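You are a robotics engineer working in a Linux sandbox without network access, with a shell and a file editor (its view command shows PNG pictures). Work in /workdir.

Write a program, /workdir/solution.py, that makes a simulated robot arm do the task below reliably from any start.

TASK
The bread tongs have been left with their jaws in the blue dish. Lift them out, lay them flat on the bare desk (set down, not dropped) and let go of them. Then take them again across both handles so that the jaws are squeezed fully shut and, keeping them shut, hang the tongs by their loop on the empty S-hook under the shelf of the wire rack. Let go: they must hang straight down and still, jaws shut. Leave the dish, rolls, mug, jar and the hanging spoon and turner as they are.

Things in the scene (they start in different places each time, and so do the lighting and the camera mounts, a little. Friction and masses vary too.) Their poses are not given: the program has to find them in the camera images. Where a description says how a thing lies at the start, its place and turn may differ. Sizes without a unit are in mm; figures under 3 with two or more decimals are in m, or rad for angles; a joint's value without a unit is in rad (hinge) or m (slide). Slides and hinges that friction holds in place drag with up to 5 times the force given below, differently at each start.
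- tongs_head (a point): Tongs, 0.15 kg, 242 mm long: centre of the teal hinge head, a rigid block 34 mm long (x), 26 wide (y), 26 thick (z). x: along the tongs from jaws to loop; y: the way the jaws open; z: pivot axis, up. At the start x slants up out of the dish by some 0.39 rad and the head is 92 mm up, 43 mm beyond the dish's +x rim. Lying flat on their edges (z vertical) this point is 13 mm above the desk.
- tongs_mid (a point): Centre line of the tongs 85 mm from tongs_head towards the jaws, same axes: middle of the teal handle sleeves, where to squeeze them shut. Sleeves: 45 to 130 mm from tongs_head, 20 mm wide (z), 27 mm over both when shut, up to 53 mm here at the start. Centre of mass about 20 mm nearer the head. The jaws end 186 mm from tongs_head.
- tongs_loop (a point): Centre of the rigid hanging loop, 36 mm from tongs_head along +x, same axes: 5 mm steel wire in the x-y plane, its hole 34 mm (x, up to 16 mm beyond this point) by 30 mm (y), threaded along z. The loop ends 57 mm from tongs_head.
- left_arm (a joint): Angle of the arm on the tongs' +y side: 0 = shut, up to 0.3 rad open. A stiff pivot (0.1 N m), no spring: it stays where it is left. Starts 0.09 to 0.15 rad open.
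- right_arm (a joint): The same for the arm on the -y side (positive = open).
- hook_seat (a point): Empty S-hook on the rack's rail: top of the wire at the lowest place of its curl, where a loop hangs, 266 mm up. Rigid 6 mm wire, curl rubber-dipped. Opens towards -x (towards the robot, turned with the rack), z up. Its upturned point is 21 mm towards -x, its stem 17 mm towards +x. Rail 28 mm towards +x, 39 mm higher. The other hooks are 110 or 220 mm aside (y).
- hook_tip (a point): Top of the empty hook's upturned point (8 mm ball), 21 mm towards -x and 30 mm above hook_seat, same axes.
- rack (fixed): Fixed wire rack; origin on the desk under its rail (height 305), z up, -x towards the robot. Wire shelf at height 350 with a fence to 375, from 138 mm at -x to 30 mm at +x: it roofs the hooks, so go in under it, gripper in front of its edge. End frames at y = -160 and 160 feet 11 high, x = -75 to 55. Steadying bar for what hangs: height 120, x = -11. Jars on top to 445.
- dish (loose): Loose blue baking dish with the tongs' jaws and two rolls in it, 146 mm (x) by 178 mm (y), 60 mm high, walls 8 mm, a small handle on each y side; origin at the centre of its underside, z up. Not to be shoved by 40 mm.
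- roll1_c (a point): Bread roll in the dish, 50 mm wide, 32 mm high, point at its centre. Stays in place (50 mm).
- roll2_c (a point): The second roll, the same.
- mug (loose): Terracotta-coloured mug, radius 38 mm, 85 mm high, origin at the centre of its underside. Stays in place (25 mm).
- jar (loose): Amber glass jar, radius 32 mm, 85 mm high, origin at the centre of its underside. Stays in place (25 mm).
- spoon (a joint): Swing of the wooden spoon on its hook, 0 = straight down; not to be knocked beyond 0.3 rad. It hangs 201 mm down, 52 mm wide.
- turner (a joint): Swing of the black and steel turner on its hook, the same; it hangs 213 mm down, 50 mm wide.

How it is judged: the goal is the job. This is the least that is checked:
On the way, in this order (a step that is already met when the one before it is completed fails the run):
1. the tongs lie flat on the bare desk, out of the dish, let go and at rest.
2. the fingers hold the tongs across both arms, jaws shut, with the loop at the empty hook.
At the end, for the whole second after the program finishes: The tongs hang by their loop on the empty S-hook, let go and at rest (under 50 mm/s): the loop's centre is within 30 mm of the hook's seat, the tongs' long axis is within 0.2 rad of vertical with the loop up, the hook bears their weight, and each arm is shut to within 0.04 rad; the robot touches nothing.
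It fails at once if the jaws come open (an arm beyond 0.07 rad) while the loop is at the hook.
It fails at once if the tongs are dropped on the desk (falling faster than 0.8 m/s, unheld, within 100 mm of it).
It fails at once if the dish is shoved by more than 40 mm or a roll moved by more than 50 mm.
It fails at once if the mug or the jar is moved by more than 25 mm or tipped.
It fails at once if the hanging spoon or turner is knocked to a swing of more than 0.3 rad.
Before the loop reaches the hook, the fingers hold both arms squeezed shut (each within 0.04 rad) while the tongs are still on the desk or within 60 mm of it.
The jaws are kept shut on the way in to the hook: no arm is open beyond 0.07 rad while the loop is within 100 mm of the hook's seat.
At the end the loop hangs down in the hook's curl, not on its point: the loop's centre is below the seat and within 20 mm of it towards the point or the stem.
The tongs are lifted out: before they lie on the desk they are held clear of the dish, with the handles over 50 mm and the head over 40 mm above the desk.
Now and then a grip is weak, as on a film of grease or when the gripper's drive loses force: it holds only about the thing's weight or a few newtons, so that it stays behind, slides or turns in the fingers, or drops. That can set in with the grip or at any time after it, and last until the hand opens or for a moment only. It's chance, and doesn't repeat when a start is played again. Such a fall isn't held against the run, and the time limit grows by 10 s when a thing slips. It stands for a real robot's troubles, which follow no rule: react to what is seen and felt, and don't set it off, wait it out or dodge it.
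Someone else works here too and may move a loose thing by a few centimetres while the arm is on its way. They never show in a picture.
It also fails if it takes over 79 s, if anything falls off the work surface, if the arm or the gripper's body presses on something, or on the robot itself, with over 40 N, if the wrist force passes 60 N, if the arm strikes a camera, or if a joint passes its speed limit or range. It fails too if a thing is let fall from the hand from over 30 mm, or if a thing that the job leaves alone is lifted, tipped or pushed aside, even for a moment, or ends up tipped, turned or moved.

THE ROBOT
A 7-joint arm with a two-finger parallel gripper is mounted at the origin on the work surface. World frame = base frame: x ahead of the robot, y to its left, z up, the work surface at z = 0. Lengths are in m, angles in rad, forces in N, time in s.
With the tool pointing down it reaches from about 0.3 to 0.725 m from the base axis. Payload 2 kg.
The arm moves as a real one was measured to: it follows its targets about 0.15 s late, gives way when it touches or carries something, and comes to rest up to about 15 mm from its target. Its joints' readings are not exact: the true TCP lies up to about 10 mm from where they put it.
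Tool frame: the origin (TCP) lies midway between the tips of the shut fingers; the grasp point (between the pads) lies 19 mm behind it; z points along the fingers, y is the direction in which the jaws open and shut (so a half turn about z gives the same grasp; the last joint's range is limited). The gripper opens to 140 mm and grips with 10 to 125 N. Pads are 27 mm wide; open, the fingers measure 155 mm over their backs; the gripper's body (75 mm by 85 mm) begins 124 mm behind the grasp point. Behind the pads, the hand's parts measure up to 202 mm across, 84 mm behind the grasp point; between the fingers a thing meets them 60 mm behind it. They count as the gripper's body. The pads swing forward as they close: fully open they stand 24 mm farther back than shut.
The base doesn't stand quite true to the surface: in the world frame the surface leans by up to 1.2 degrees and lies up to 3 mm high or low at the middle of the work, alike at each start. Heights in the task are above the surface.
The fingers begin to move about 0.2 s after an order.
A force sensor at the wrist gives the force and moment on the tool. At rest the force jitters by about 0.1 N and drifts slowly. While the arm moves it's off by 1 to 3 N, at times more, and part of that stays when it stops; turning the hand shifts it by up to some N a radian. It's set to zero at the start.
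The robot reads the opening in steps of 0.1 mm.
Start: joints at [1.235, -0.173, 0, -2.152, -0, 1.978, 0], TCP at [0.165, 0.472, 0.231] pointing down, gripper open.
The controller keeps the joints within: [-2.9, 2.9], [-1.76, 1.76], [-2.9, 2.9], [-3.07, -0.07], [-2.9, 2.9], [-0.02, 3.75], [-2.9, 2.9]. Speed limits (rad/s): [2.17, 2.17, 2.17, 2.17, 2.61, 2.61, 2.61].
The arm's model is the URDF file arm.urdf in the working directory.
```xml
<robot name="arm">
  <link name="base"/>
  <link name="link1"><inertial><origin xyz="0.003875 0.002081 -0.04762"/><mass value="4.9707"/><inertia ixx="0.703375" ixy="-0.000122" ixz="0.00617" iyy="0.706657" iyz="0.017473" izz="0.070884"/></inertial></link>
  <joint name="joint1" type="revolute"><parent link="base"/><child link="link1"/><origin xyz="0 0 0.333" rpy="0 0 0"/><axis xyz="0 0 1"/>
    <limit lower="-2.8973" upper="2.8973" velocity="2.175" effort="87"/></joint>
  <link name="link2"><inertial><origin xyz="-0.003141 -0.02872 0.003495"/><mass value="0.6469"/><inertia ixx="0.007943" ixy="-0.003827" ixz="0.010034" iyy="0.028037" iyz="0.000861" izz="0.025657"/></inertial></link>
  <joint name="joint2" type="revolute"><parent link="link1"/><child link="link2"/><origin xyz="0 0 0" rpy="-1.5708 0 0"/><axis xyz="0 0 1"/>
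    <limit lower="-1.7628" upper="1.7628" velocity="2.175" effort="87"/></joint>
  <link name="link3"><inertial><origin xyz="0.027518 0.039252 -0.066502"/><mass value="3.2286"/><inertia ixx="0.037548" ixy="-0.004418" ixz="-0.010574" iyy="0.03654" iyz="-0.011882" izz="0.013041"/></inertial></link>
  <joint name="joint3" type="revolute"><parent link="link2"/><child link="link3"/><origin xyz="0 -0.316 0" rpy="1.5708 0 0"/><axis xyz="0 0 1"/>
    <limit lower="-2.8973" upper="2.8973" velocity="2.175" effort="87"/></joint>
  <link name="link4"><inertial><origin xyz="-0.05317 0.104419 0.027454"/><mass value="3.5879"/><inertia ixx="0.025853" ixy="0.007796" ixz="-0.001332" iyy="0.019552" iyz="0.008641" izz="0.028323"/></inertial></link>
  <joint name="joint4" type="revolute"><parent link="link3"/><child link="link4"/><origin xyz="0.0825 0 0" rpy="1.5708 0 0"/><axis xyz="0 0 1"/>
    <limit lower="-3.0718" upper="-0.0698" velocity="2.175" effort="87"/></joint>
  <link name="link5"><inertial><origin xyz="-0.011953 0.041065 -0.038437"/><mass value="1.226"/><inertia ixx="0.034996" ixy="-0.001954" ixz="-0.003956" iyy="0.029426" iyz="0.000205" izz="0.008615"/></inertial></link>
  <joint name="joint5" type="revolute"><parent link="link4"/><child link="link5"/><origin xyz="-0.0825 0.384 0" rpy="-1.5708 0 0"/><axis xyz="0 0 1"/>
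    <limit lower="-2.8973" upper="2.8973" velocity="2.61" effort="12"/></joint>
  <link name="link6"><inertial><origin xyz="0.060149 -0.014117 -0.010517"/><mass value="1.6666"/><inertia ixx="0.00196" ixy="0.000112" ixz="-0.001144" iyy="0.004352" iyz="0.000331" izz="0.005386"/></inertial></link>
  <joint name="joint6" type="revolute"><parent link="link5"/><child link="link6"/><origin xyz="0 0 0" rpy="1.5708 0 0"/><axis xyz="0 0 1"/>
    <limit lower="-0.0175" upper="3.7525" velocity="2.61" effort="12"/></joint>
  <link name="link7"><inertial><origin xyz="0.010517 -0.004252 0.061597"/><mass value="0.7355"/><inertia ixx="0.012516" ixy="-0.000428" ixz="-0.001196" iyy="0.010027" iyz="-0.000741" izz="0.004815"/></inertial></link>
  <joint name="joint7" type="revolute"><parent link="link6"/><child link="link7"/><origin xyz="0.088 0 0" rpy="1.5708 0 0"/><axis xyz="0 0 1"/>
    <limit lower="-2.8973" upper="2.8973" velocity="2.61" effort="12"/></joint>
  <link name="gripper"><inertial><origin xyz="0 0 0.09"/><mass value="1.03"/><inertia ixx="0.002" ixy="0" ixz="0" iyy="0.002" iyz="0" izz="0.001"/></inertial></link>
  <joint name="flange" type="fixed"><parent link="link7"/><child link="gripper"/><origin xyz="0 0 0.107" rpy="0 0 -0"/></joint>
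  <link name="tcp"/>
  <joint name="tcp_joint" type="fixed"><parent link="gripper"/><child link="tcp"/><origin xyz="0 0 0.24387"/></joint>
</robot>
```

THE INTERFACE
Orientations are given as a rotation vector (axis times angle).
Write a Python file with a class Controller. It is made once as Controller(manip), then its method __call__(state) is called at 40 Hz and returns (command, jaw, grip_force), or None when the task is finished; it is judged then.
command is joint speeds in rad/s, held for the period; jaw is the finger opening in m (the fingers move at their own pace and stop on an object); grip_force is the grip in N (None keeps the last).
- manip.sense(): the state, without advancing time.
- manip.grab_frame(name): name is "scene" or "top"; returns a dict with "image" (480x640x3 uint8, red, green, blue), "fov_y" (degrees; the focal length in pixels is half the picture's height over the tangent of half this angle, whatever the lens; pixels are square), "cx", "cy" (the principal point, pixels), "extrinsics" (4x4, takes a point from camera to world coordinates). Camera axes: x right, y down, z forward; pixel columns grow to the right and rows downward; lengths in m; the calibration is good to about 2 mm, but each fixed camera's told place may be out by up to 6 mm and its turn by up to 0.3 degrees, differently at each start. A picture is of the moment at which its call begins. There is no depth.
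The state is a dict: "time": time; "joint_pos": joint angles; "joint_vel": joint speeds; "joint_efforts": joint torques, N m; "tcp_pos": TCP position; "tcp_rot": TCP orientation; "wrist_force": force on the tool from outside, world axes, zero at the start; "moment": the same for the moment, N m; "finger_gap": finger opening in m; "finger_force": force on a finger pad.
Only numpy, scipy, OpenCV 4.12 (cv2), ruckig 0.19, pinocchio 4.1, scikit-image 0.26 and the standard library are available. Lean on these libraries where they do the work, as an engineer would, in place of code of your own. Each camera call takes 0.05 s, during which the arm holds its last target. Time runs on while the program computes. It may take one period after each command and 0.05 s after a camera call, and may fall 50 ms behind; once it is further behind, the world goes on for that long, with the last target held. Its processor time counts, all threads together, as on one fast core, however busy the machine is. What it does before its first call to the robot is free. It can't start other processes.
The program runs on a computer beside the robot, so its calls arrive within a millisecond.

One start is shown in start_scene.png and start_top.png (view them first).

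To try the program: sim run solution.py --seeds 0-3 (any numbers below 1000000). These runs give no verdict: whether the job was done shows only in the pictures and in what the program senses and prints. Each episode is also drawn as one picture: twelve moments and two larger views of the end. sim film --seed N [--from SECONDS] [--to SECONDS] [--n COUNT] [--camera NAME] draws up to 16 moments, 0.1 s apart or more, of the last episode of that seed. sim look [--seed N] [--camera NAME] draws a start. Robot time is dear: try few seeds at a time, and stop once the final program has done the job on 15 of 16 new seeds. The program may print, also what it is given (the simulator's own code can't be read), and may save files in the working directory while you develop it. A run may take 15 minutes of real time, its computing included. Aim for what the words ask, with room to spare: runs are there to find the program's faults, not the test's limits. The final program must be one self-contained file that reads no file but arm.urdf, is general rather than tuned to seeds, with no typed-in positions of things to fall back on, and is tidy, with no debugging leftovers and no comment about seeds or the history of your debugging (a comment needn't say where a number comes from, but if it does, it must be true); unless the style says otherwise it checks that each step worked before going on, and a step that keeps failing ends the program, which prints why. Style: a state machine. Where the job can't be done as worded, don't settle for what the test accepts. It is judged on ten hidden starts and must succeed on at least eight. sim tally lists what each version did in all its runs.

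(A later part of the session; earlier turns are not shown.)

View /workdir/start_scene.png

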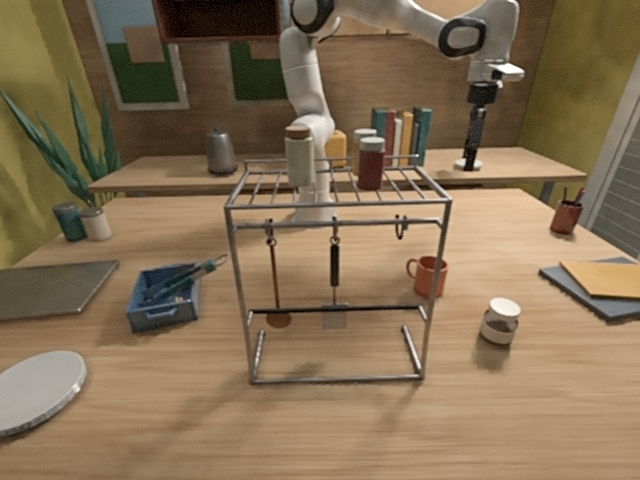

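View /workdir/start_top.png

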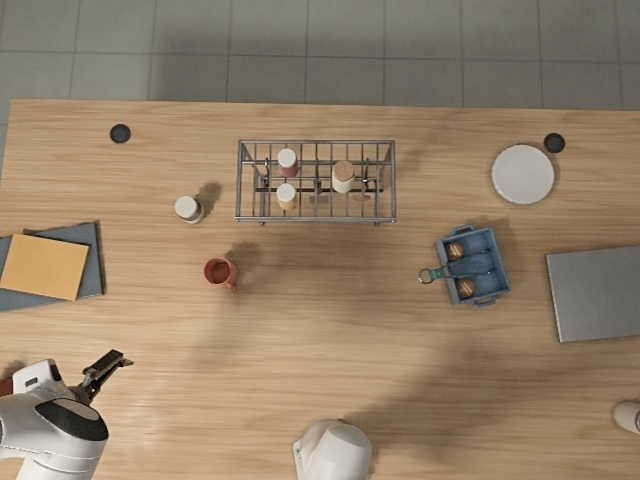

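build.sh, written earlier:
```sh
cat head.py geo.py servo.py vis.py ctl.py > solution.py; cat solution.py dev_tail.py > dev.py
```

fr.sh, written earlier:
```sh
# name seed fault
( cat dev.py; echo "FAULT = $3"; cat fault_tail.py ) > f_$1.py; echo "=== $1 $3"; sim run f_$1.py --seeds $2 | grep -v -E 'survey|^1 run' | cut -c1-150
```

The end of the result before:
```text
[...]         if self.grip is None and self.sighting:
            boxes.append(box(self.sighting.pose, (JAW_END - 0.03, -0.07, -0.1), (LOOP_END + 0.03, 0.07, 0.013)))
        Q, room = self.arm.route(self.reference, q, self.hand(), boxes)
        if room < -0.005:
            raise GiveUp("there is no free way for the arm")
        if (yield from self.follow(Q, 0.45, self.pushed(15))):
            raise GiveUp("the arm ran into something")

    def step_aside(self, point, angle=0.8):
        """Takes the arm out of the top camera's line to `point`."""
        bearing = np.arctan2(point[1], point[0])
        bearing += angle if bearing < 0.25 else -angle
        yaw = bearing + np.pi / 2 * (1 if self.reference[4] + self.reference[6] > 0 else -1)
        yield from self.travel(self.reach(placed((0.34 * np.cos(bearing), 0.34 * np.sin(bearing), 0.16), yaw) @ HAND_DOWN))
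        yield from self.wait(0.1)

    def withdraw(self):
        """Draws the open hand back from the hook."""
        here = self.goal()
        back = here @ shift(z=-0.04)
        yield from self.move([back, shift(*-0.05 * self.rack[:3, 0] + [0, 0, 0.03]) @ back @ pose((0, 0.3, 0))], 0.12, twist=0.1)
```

```bash
cd /workdir && ls && cat build.sh fr.sh && wc -l head.py geo.py servo.py vis.py ctl.py && cat head.py ctl.py
```

```bash
cd /workdir && cat geo.py servo.py dev_tail.py brief.py an.py
```

```bash
cd /workdir && cat vis.py
```

```text
an.py
arm.urdf
brief.py
build.sh
ctl.py
data
dev.py
dev_tail.py
exp.py
exp_tail.py
f_a.py
f_b.py
f_c.py
f_d.py
fault_tail.py
fr.sh
geo.py
grab.py
head.py
k2.py
kin.py
last.txt
log
o1
o2
old
pics
rk.py
rk0.py
servo.py
simt.py
solution.py
start_scene.png
start_top.png
tv.py
v.py
v2.py
vis.py
cat head.py geo.py servo.py vis.py ctl.py > solution.py; cat solution.py dev_tail.py > dev.py
# name seed fault
( cat dev.py; echo "FAULT = $3"; cat fault_tail.py ) > f_$1.py; echo "=== $1 $3"; sim run f_$1.py --seeds $2 | grep -v -E 'survey|^1 run|moved|printed|approach' | cut -c1-150
    6 head.py
  225 geo.py
   41 servo.py
  412 vis.py
  552 ctl.py
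 1236 total
"""Lifts the tongs out of the dish, lays them down, takes them again and hangs them up, shut.

The rack is fitted in both cameras; that gives the desk's plane and makes the cameras agree.
All further work is in the desk frame: z is the height above the desk, x and y are as the robot's.
The job is run by the state machine in Controller.
"""


# ---------------------------------------------------------------- the job

CAMERAS = ("top", "scene")
HAND_DOWN = pose((0, np.pi, 0))
GRIP_FORCE = 70.0
LIGHT_FORCE = 10.0
GRIP_ALONG = -0.076           # on the sleeves, near the centre of mass
GRIP_PAST_RIM = -0.085        # the same in the dish, with the fingers well inside its rim
GRIP_TILT = 0.18              # the hand leans over the loop, so that it ends up above level
SHUT_GAP = (0.0195, 0.0255)   # the opening read when the pads squeeze the shut handles
SEEN = 0.55                   # least score of a trusted sighting in open view
GLIMPSED = 0.3                # the same where the hand or the rack hides much of the tongs
HOVER = 0.105
MAX_VISITS = 6

# The loop's centre from the hook's seat (x, z), and the tongs' lean from the vertical.
WAITING = [(x, z, 0.61) for x in (-0.13, -0.115) for z in (0.036, 0.018, 0.0)]
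THREADING = [(-0.046, 0.039, 0.61), (-0.014, 0.016, 0.61), (-0.003, 0.002, 0.38), (0.002, -0.002, 0.04)]
FREE_TWIST = 0.15


class GiveUp(Exception):
    """The job cannot go on."""


class GripLost(Exception):
    """The tongs have left the fingers."""


def grip_pose(along=GRIP_ALONG, tilt=GRIP_TILT):
    """The TCP in the frame of the tongs."""
    return shift(along, 0, -0.006) @ pose((0, tilt, 0)) @ HAND_DOWN


def slant_of(T):
    return np.arcsin(T[2, 0])


def lies_flat(T):
    return abs(T[2, 3] - FLAT_HEIGHT) < 0.008 and abs(T[2, 2]) > 0.98


class Controller:
    """Each state is a generator that yields once per period and returns the next state."""

    def __init__(self, manip):
        self.manip = manip
        self.arm = Arm()
        self.state = manip.sense()
        self.reference = np.array(self.state["joint_pos"], float)
        self.servo = Servo(self.arm, self.reference)
        self.jaw, self.force = 0.08, GRIP_FORCE
        self.sighting = None    # the loose tongs, as last seen
        self.grip = None        # the TCP in the tongs' frame while they are held
        self.fit_to_hang = False
        self.set_down = False   # the tongs have been laid on the desk and let go
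        self.laid_flat = False  # and were then seen to lie flat
        self.machine = self.run()

    def __call__(self, state):
        self.state = state
        try:
            next(self.machine)
        except StopIteration:
            return None
        return self.servo.command(self.reference, state["joint_pos"]), self.jaw, self.force

    def run(self):
        step, visits = self.survey, collections.Counter()
        try:
            while step:
                visits[step] += 1
                if visits[step] > MAX_VISITS:
                    raise GiveUp(f"the step '{step.__name__}' keeps failing")
                self.say(step.__name__)
                try:
                    step = yield from step()
                except GripLost:
                    step = self.recover
            self.say("done: the tongs hang on the hook")
        except GiveUp as reason:
            self.say(f"stopped: {reason}")

    def say(self, text):
        print(f"{self.state['time']:5.1f} s  {text}")

    # ------------------------------------------------------------ states

    def survey(self):
        """Finds the rack, the desk's plane and the empty hook."""
        yield
        frames = [self.manip.grab_frame(name) for name in CAMERAS]
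        views = [View(frame) for frame in frames]
        rack, seen = fit_rack(views)
        hook, lead = find_empty_hook(views[1], rack)
        if seen < 0.55 or lead < 0.1:
            self.say("the rack or its empty hook is not clear in the pictures")
            return self.survey
        desk = rack @ pose((0, 0, -heading(rack)))
        self.arm.base = inv(desk @ shift(*inv(desk)[:2, 3]))
        self.rack = self.arm.base @ rack
        self.seat = self.rack @ shift(*SEAT) @ shift(y=hook)
        self.cameras = [(self.arm.base @ view.camera, rack_cover(view, rack, set(HOOKS) - {hook}))
                        for view in views]
        self.scene = View(frames[1], *self.cameras[1])
        self.map = DeskMap(self.rack)
        self.fixtures = [box(self.rack, (-0.142, -0.165, 0.346), (0.034, 0.165, 0.445)),
                         box(np.eye(4), (-0.1, -0.08, 0), (0.07, 0.08, 0.41))]
        self.under_shelf = box(self.rack, (-0.045, -0.165, 0.05), (0.06, 0.165, 0.35))
        return self.locate

    def locate(self):
        """Finds the loose tongs and the things round them."""
        yield
        views = self.look()
        sighting = find_loose_tongs(views, self.fixtures + self.map.boxes)
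        if sighting.score < SEEN:
            self.say("the tongs are not in sight")
            yield from self.step_aside(self.tcp()[:3, 3], 1.1)
            return self.locate
        self.note(views, sighting)
        self.laid_flat |= self.set_down and lies_flat(sighting.pose)
        return self.approach

    def approach(self):
        """Brings the open hand over the handles and checks that they are still there."""
        self.plan_grasp()
        yield from self.travel(self.hover)
        yield from self.wait(0.2)
        views = self.look()
        last, now = self.sighting, find_moved_tongs(views, self.sighting)
        marks = [[0, 0, 0], [-0.13, 0, 0]]
        if now.score > GLIMPSED and norm(apply(now.pose, marks) - apply(last.pose, marks), axis=1).max() < 0.008:
            return self.grasp
        self.say("the tongs are no longer where they were")
        if now.score > SEEN + 0.15:
            self.note(views, now)
            return self.approach
        yield from self.step_aside(last.pose[:3, 3])
        return self.locate

    def grasp(self):
        """Goes down round the handles and squeezes them shut."""
        goal = self.grasp_pose
        if not (yield from self.move([goal @ shift(z=-0.035)], 0.2, self.pushed(9))):
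            yield from self.move([goal], 0.06, self.pushed(7))
        yield from self.wait(0.2)
        if norm(self.tcp()[:3, 3] - goal[:3, 3]) < 0.008:
            self.force = GRIP_FORCE
            yield from self.set_jaw(0)
            if self.squeezed():
                self.grip, self.sighting = self.planned_grip, None
                return self.lift
            self.say(f"the handles are not squeezed shut (opening {self.state['finger_gap']:.4f} m)")
            yield from self.set_jaw(0.08)
        else:
            self.say("the fingers met something on the way down")
        yield from self.move([goal @ shift(z=-HOVER)], 0.2)
        yield from self.step_aside(goal[:3, 3])
        return self.locate

    def lift(self):
        """Lifts the tongs clear and checks that they came along."""
        yield from self.move([shift(z=0.08) @ self.goal()], 0.2)
        yield from self.wait(0.15)
        if self.check_grip(self.look()):
            lowest = apply(self.tongs(), [[JAW_END, 0, 0], [LOOP_END, 0, 0]])[:, 2].min()
            yield from self.move([shift(z=max(0.09 - lowest, 0.005)) @ self.goal()], 0.2)
        return self.carry if self.laid_flat and self.fit_to_hang else self.lay_down

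    def lay_down(self):
        """Sets the tongs down on a bare part of the desk and lets go."""
        above, way_down = self.plan_lay_down()
        yield from self.travel(above)
        if self.check_grip(self.look()):
            return self.lay_down
        if len(way_down) > 2:
            self.force = LIGHT_FORCE
        yield from self.move(way_down[:-1], 0.12, self.pushed(15))
        if not (yield from self.move(way_down[-1:], 0.015, self.pushed(3.5))):
            self.say("the desk was not felt")
            return self.lay_down
        self.set_down = True
        self.sighting = Sighting(0, placed((*self.tongs()[:2, 3], FLAT_HEIGHT), heading(self.tongs())), np.zeros(2))
        yield from self.let_go()
        yield from self.move([shift(z=0.07) @ self.goal()], 0.25)
        yield from self.step_aside(self.tcp()[:3, 3])
        return self.locate

    def carry(self):
        """Takes the tongs to the front of the shelf, in the posture that reaches under it."""
        self.hook_path = self.plan_posture()
        yield from self.travel(self.hook_path[0])
        return self.aim

    def aim(self):
        """Measures where the loop is, in sight of both cameras."""
        yield from self.wait(0.35)
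        if self.check_grip(self.look(), measure=SEEN) or not self.squeezed():
            return self.lay_down
        return self.thread

    def thread(self):
        """Passes the loop over the hook's point and brings the tongs upright."""
        poses, before_point = self.hook_poses(self.tongs() @ LOOP)
        Q = self.solve_for_loop(poses, resampled(self.hook_path, len(poses)))
        self.way_in = np.vstack([self.reference, Q])
        if not (yield from self.follow(Q[:before_point], 0.12, self.pushed(7))):
            yield from self.wait(0.25)
            if not (yield from self.follow(Q[before_point:], 0.045, self.pushed(7))):
                return self.lower
        self.say("the loop knocked against something")
        return self.back_out

    def lower(self):
        """Centres the loop over the seat and lowers it until the hook bears on it."""
        yield from self.wait(0.2)
        if self.check_grip(self.look(), measure=GLIMPSED):
            return self.back_out
        loop = self.goal() @ inv(self.grip) @ LOOP
        centred = shift(*(self.seat[:2, 3] - loop[:2, 3])) @ loop
        poses = through([loop, centred, shift(z=self.seat[2, 3] - 0.025 - loop[2, 3]) @ centred], step=0.004)
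        Q = self.solve_for_loop(poses, [self.reference] * len(poses))
        if (yield from self.follow(Q, 0.015, self.pushed(2.5, upwards=True))):
            return self.release
        self.say("the hook was not felt")
        return self.back_out

    def back_out(self):
        """Lets go if the tongs hang on the hook after all; else takes them out the way they came."""
        if self.hangs(self.look()):
            return self.release
        nearest = max(norm(self.way_in - self.reference, axis=1).argmin(), 1)
        if (yield from self.follow(self.way_in[:nearest][::-1], 0.07, self.pushed(15))):
            self.say("the loop is caught on the hook")
            return self.release
        return self.aim

    def release(self):
        """Opens the fingers a little and draws them back from under the shelf."""
        yield from self.let_go()
        yield from self.withdraw()
        return self.verify

    def verify(self):
        """Watches the tongs until they hang still."""
        last = None
        for _ in range(12):
            yield from self.wait(0.2)
            sighting = self.hangs(self.look())
            if not sighting:
                break
            jaws = apply(sighting.pose, [JAW_END, 0, 0])
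            if last is not None and abs((jaws - last) @ self.rack[:3, 1]) < 0.002:
                yield from self.wait(1.0)
                return None
            last = jaws
        else:
            raise GiveUp("the tongs keep swinging")
        self.say("the tongs do not hang on the hook")
        yield from self.step_aside(self.seat[:3, 3])
        return self.locate

    def recover(self):
        """Clears the view after the tongs have left the fingers."""
        self.say("the tongs slipped out of the fingers")
        self.grip = None
        self.hold_still()
        yield from self.set_jaw(0.06)
        where = self.tcp()[:3, 3]
        if norm(where - self.seat[:3, 3]) < 0.19:
            yield from self.withdraw()
            return self.verify
        yield from self.move([shift(z=np.clip(0.13 - where[2], 0.005, 0.1)) @ self.goal()], 0.25)
        yield from self.step_aside(where)
        return self.locate

    # ------------------------------------------------------------ sensing

    def tcp(self):
        return self.arm.tcp(self.state["joint_pos"])

    def goal(self):
        return self.arm.tcp(self.reference)

    def tongs(self):
        return self.tcp() @ inv(self.grip)

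    def look(self):
        return [View(self.manip.grab_frame(name), *camera) for name, camera in zip(CAMERAS, self.cameras)]

    def note(self, views, sighting):
        """Takes in a sighting of the loose tongs, and where the other things now stand."""
        self.sighting, tongs = sighting, sighting.pose
        rod = (*apply(tongs, [[0.04, 0, 0], [-0.01 if tongs[2, 3] > 0.05 else -0.17, 0, 0]]), 0.02)
        self.map.update(views[0], self.arm.rods(self.state["joint_pos"]) + [rod])

    def squeezed(self):
        return SHUT_GAP[0] < self.state["finger_gap"] < SHUT_GAP[1] and self.state["finger_force"] > 20

    def pushed(self, limit, upwards=False):
        """A guard that trips when the wrist force has changed by `limit` from what it is now."""
        before = self.state["wrist_force"].copy()

        def guard():
            change = self.state["wrist_force"] - before
            return (change[2] if upwards else norm(change)) > limit

        return guard

    def check_grip(self, views, measure=None):
        """Looks at the tongs in the hand; tells whether they have slipped, and notes how they lie.

        With `measure`, a least score, the grip is corrected even if they have not.
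        """
        expected = self.tongs()
        sighting = find_held_tongs(views, expected, apply(self.grip, [0, 0, -0.008]))
        change = inv(expected) @ sighting.pose
        slipped = norm(pin.log3(change[:3, :3])) > 0.1 or norm(change[:3, 3]) > 0.024
        if measure and sighting.score < measure:
            self.say("the tongs are not clearly seen in the hand")
            return True
        if slipped:
            self.say("the tongs have slid or turned in the fingers")
            self.fit_to_hang = False
        if slipped or measure:
            self.grip = inv(sighting.pose) @ self.tcp()
        return slipped

    def hangs(self, views):
        """The sighting of the tongs if they hang in the hook's curl, else None."""
        sighting = find_hanging_tongs(views, self.seat)
        loop = inv(self.seat) @ sighting.pose @ LOOP
        in_curl = norm(loop[:2, 3]) < 0.012 and -0.022 < loop[2, 3] < -0.006
        return sighting if sighting.score > GLIMPSED and in_curl and loop[2, 0] > np.cos(0.2) else None

    # ------------------------------------------------------------ planning

    def obstacles(self):
        return self.fixtures + [self.under_shelf] + self.map.boxes

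    def hand(self):
        """Spheres round the gripper and what it holds."""
        if self.grip is None:
            return hand_spheres(self.jaw)
        tongs = apply(inv(self.grip), [[x, 0, 0] for x in (0.038, 0, -0.04, -0.08, -0.125, -0.17)])
        return np.vstack([hand_spheres(0.027), np.c_[tongs, np.full(len(tongs), 0.018)]])

    def reach(self, T):
        """Joint angles for the TCP pose T with the wrist in its usual posture, or None."""
        bearing = np.arctan2(T[1, 3], T[0, 3])
        turn = wrap(bearing - np.arctan2(T[0, 1], -T[1, 1]))
        options = []
        for q7 in {turn, turn - 2 * np.pi * np.sign(turn) * (abs(turn) > 2.6)}:
            Q, miss, cost = self.arm.solve([T], [[bearing, -0.2, 0, -2.4, 0, 2.2, q7]])
            if miss < 0.002:
                options.append((cost + abs(Q[0] - self.reference).max(), Q[0]))
        return min(options, key=lambda option: option[0])[1] if options else None

    def plan_grasp(self):
        """Chooses a grip across both handles that the arm can reach without touching anything."""
        _, T, angles = self.sighting
        T = T @ pose((0, 0, (angles[1] - angles[0]) / 2))
        T = T if T[2, 2] > 0 else T @ pose((np.pi, 0, 0))
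        level = placed(T[:3, 3], np.arctan2(T[1, 0], T[0, 0]), 0 if lies_flat(T) else slant_of(T))
        if lies_flat(T):
            level[2, 3] = FLAT_HEIGHT
        self.jaw = 0.062 + 0.07 * max(angles.sum(), 0)
        hand = self.hand()
        places = (GRIP_ALONG if lies_flat(T) else GRIP_PAST_RIM, -0.095, -0.06, -0.115)
        for tilt, along in itertools.product((GRIP_TILT, 0, -0.25, 0.45, -0.5, 0.7, -0.75), places):
            grip = shift(z=0.008 * max(abs(tilt) - 0.25, 0)) @ grip_pose(along, tilt)
            Q = [self.reach(level @ grip @ shift(z=back)) for back in (-HOVER, 0)]
            if any(q is None for q in Q):
                continue
            near = self.arm.clearances(Q, hand, self.obstacles())[0]
            fingers = len(WRIST) + np.flatnonzero(hand[:, 2] > -0.06)
            if np.delete(near, fingers, axis=1).min() > 0.008:
                self.hover, self.grasp_pose, self.planned_grip = Q[0], level @ grip, grip
                self.fit_to_hang = 0 <= tilt <= GRIP_TILT and along > -0.1 and abs(T[2, 1]) < 0.5
                return
        raise GiveUp("the tongs lie where the hand cannot take them")

    def plan_lay_down(self):
        """Chooses a bare place; returns the joint angles above it and the TCP poses down to it.

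        If the tongs have turned too far in the fingers to be levelled by the wrist, their low
        end is set down first and the hand then swings about it.
        """
        middle = self.grip[:3, 3] * [1, 0, 0]
        lean = np.arctan2(-self.grip[0, 2], -self.grip[2, 2])
        slant = np.clip(lean, -0.6, 0.6) - lean
        end = np.array([JAW_END if slant > 0 else LOOP_END, 0, 0])
        places = [placed((x, y, FLAT_HEIGHT), yaw) @ shift(-GRIP_ALONG) for x in (0.34, 0.37, 0.4)
                  for y in np.arange(-0.2, 0.16, 0.025) for yaw in (np.pi / 2, 1.0, 2.1)]
        line = [[x, 0, 0] for x in np.linspace(JAW_END, LOOP_END, 7)] + [[-0.03, 0, 0.35], [-0.03, 0, 0.45]]
        rooms = np.array([box_distance(apply(T, line), self.obstacles()) for T in places])
        merits = (np.minimum(rooms[:, :7].min(1), 0.09) + np.minimum(rooms[:, 7:].min(1), 0.14)
                  - [0.05 * norm(T[:3, 3] - self.tongs()[:3, 3]) + 0.02 * abs(T[0, 0]) for T in places])
        for i in np.argsort(-merits)[:10]:
            def hand_at(s):
                at = places[i] @ shift(*end) @ pose((0, -s, 0)) @ shift(*(middle - end))
                return shift(*at[:3, 3]) @ pose((0, 0, heading(at))) @ pose((0, -slant, 0)) @ shift(*-middle) @ self.grip

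            swing = [hand_at(s) for s in np.linspace(slant, 0, int(abs(slant) / 0.15) + 2)]
            above = self.reach(shift(z=0.04) @ swing[0])
            if above is not None and rooms[i].min() > 0.035:
                return above, swing[:-1][:len(swing) if abs(slant) > 0.05 else 0] + [
                    shift(z=0.009) @ swing[-1], shift(z=-0.02) @ swing[-1]]
        raise GiveUp("there is no bare place on the desk for the tongs")

    def loop_pose(self, x, z, lean):
        return self.seat @ placed((x, 0, z), 0, np.pi / 2 - lean)

    def hook_poses(self, start):
        """Poses of the loop from `start` into the hook, and how many lead up to its point."""
        corners = [self.loop_pose(*corner) for corner in THREADING]
        first = shift(*(start[:3, 3] - corners[0][:3, 3])) @ corners[0]
        way_up = between(first, corners[0])
        return way_up + through(corners, step=0.008, turn=0.06), len(way_up)

    def solve_for_loop(self, poses, guess):
        Q, miss, _ = self.arm.solve(poses, guess, inv(self.grip) @ LOOP, self.reference, FREE_TWIST)
        if miss > 0.002:
            raise GiveUp("the hook is out of reach")
        return Q

    def plan_waiting_place(self):
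        """Pose of the loop before the shelf in which the scene camera best shows its height.

        That camera looks through the rack and nearly along the tongs: they should be seen
        somewhat from the side, with the jaws clear of the hooks and the rail.
        """
        scene = self.scene
        cover = cv2.GaussianBlur(scene.hidden, (0, 0), 3)

        def merit(loop):
            jaws = apply(loop @ inv(LOOP), [[x, 0, z] for x in (JAW_END, -0.155) for z in (-0.012, 0.012)])
            sideways = abs(unit(loop[:3, 3] - scene.camera[:3, 3]) @ loop[:3, 1])
            room = box_distance(jaws, self.obstacles()).min()
            return (2 * min(sideways, 0.15) - sample(cover, scene.project(jaws)).mean()
                    - 40 * max(0.04 - room, 0) - abs((inv(self.seat) @ loop)[1, 3]))

        return max((self.loop_pose(*place) @ shift(y=y) for place in WAITING
                    for y in (-0.05, -0.025, 0, 0.025, 0.05)), key=merit)

    def plan_posture(self):
        """Joint path from the waiting place into the hook.

        The hand must come up nearly level, which joint 6 allows only with joint 5 turned far
        over, one way or the other. The tongs may be twisted a little on the hook for that.
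        """
        waiting = self.plan_waiting_place()
        poses = [waiting] + self.hook_poses(waiting)[0]
        bearing = np.arctan2(self.seat[1, 3], self.seat[0, 3])
        options = []
        for side in (-1, 1):
            guess = [[bearing, -0.3, 0, -2.6, 2.3 * side, 2.3 + np.arccos(T[2, 0]), 0.5 * side] for T in poses]
            Q, miss, cost = self.arm.solve(poses, guess, inv(self.grip) @ LOOP, twist=FREE_TWIST)
            room = self.arm.clearances(Q, self.hand(), self.fixtures + self.map.boxes)[0].min()
            if miss < 0.002:
                options.append((cost + 2e4 * max(0.012 - room, 0), Q))
        if not options:
            raise GiveUp("the hook is out of reach")
        return min(options, key=lambda option: option[0])[1]

    # ------------------------------------------------------------ moving

    def tick(self):
        yield
        if self.grip is not None and self.state["finger_gap"] < 0.008:
            raise GripLost

    def wait(self, seconds):
        for _ in range(round(seconds / DT)):
            yield from self.tick()

    def hold_still(self):
        self.reference = np.array(self.state["joint_pos"], float)
        self.servo.history.extend([self.reference] * len(self.servo.history))

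    def set_jaw(self, opening):
        """Orders the fingers and waits until they have stopped."""
        self.jaw = opening
        yield from self.wait(0.3)
        for _ in range(16):
            before = self.state["finger_gap"]
            yield from self.wait(0.125)
            if abs(self.state["finger_gap"] - before) < 0.0004:
                break

    def let_go(self):
        """Eases the grip first, so that the tongs do not spring away."""
        self.grip, self.force = None, LIGHT_FORCE
        yield from self.wait(0.2)
        yield from self.set_jaw(0.06)

    def follow(self, path, speed, guard=None):
        """Runs along a joint path at up to `speed` m/s; tells whether the guard stopped it."""
        Q = np.vstack([self.reference, *path])
        points = np.array([self.arm.tcp(q)[:3, 3] for q in Q])
        spans = np.maximum(np.abs(np.diff(Q, axis=0)).max(1) / min(1.4, 0.5 + 3 * speed),
                           norm(np.diff(points, axis=0), axis=1) / speed)
        knots = np.r_[0, np.cumsum(spans + 0.002)]
        curve = CubicSpline(knots, Q)
        limits, timing = ruckig.InputParameter(1), ruckig.Trajectory(1)
        rate = min(1.1 / speed, 5)
        limits.target_position, limits.max_velocity = [knots[-1]], [1]
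        limits.max_acceleration, limits.max_jerk = [rate], [6 * rate]
        ruckig.Ruckig(1).calculate(limits, timing)
        for t in np.arange(DT, timing.duration + DT, DT):
            self.reference = curve(timing.at_time(min(t, timing.duration))[0][0])
            yield from self.tick()
            if guard and guard():
                self.hold_still()
                return True
        return False

    def move(self, corners, speed, guard=None, twist=0.003):
        """Moves the TCP on straight lines through the poses `corners`."""
        poses = through([self.goal(), *corners])
        Q, miss, _ = self.arm.solve(poses, self.arm.track(poses, self.reference), start=self.reference, twist=twist)
        if miss > 0.01:
            raise GiveUp("a move is out of reach")
        return (yield from self.follow(Q, speed, guard))

    def travel(self, q):
        """Moves to the joint angles q, round the obstacles."""
        boxes = self.obstacles()
        if self.grip is None and self.sighting:
            boxes.append(box(self.sighting.pose, (JAW_END - 0.03, -0.07, -0.1), (LOOP_END + 0.03, 0.07, 0.013)))
        Q, room = self.arm.route(self.reference, q, self.hand(), boxes)
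        if room < -0.005:
            raise GiveUp("there is no free way for the arm")
        if (yield from self.follow(Q, 0.45, self.pushed(15))):
            raise GiveUp("the arm ran into something")

    def step_aside(self, point, angle=0.8):
        """Takes the arm out of the top camera's line to `point`."""
        bearing = np.arctan2(point[1], point[0])
        bearing += angle if bearing < 0.25 else -angle
        yaw = bearing + np.pi / 2 * (1 if self.reference[4] + self.reference[6] > 0 else -1)
        yield from self.travel(self.reach(placed((0.34 * np.cos(bearing), 0.34 * np.sin(bearing), 0.16), yaw) @ HAND_DOWN))
        yield from self.wait(0.1)

    def withdraw(self):
        """Draws the open hand back from the hook."""
        here = self.goal()
        back = here @ shift(z=-0.04)
        yield from self.move([back, shift(*-0.05 * self.rack[:3, 0] + [0, 0, 0.03]) @ back @ pose((0, 0.3, 0))], 0.12, twist=0.1)
```

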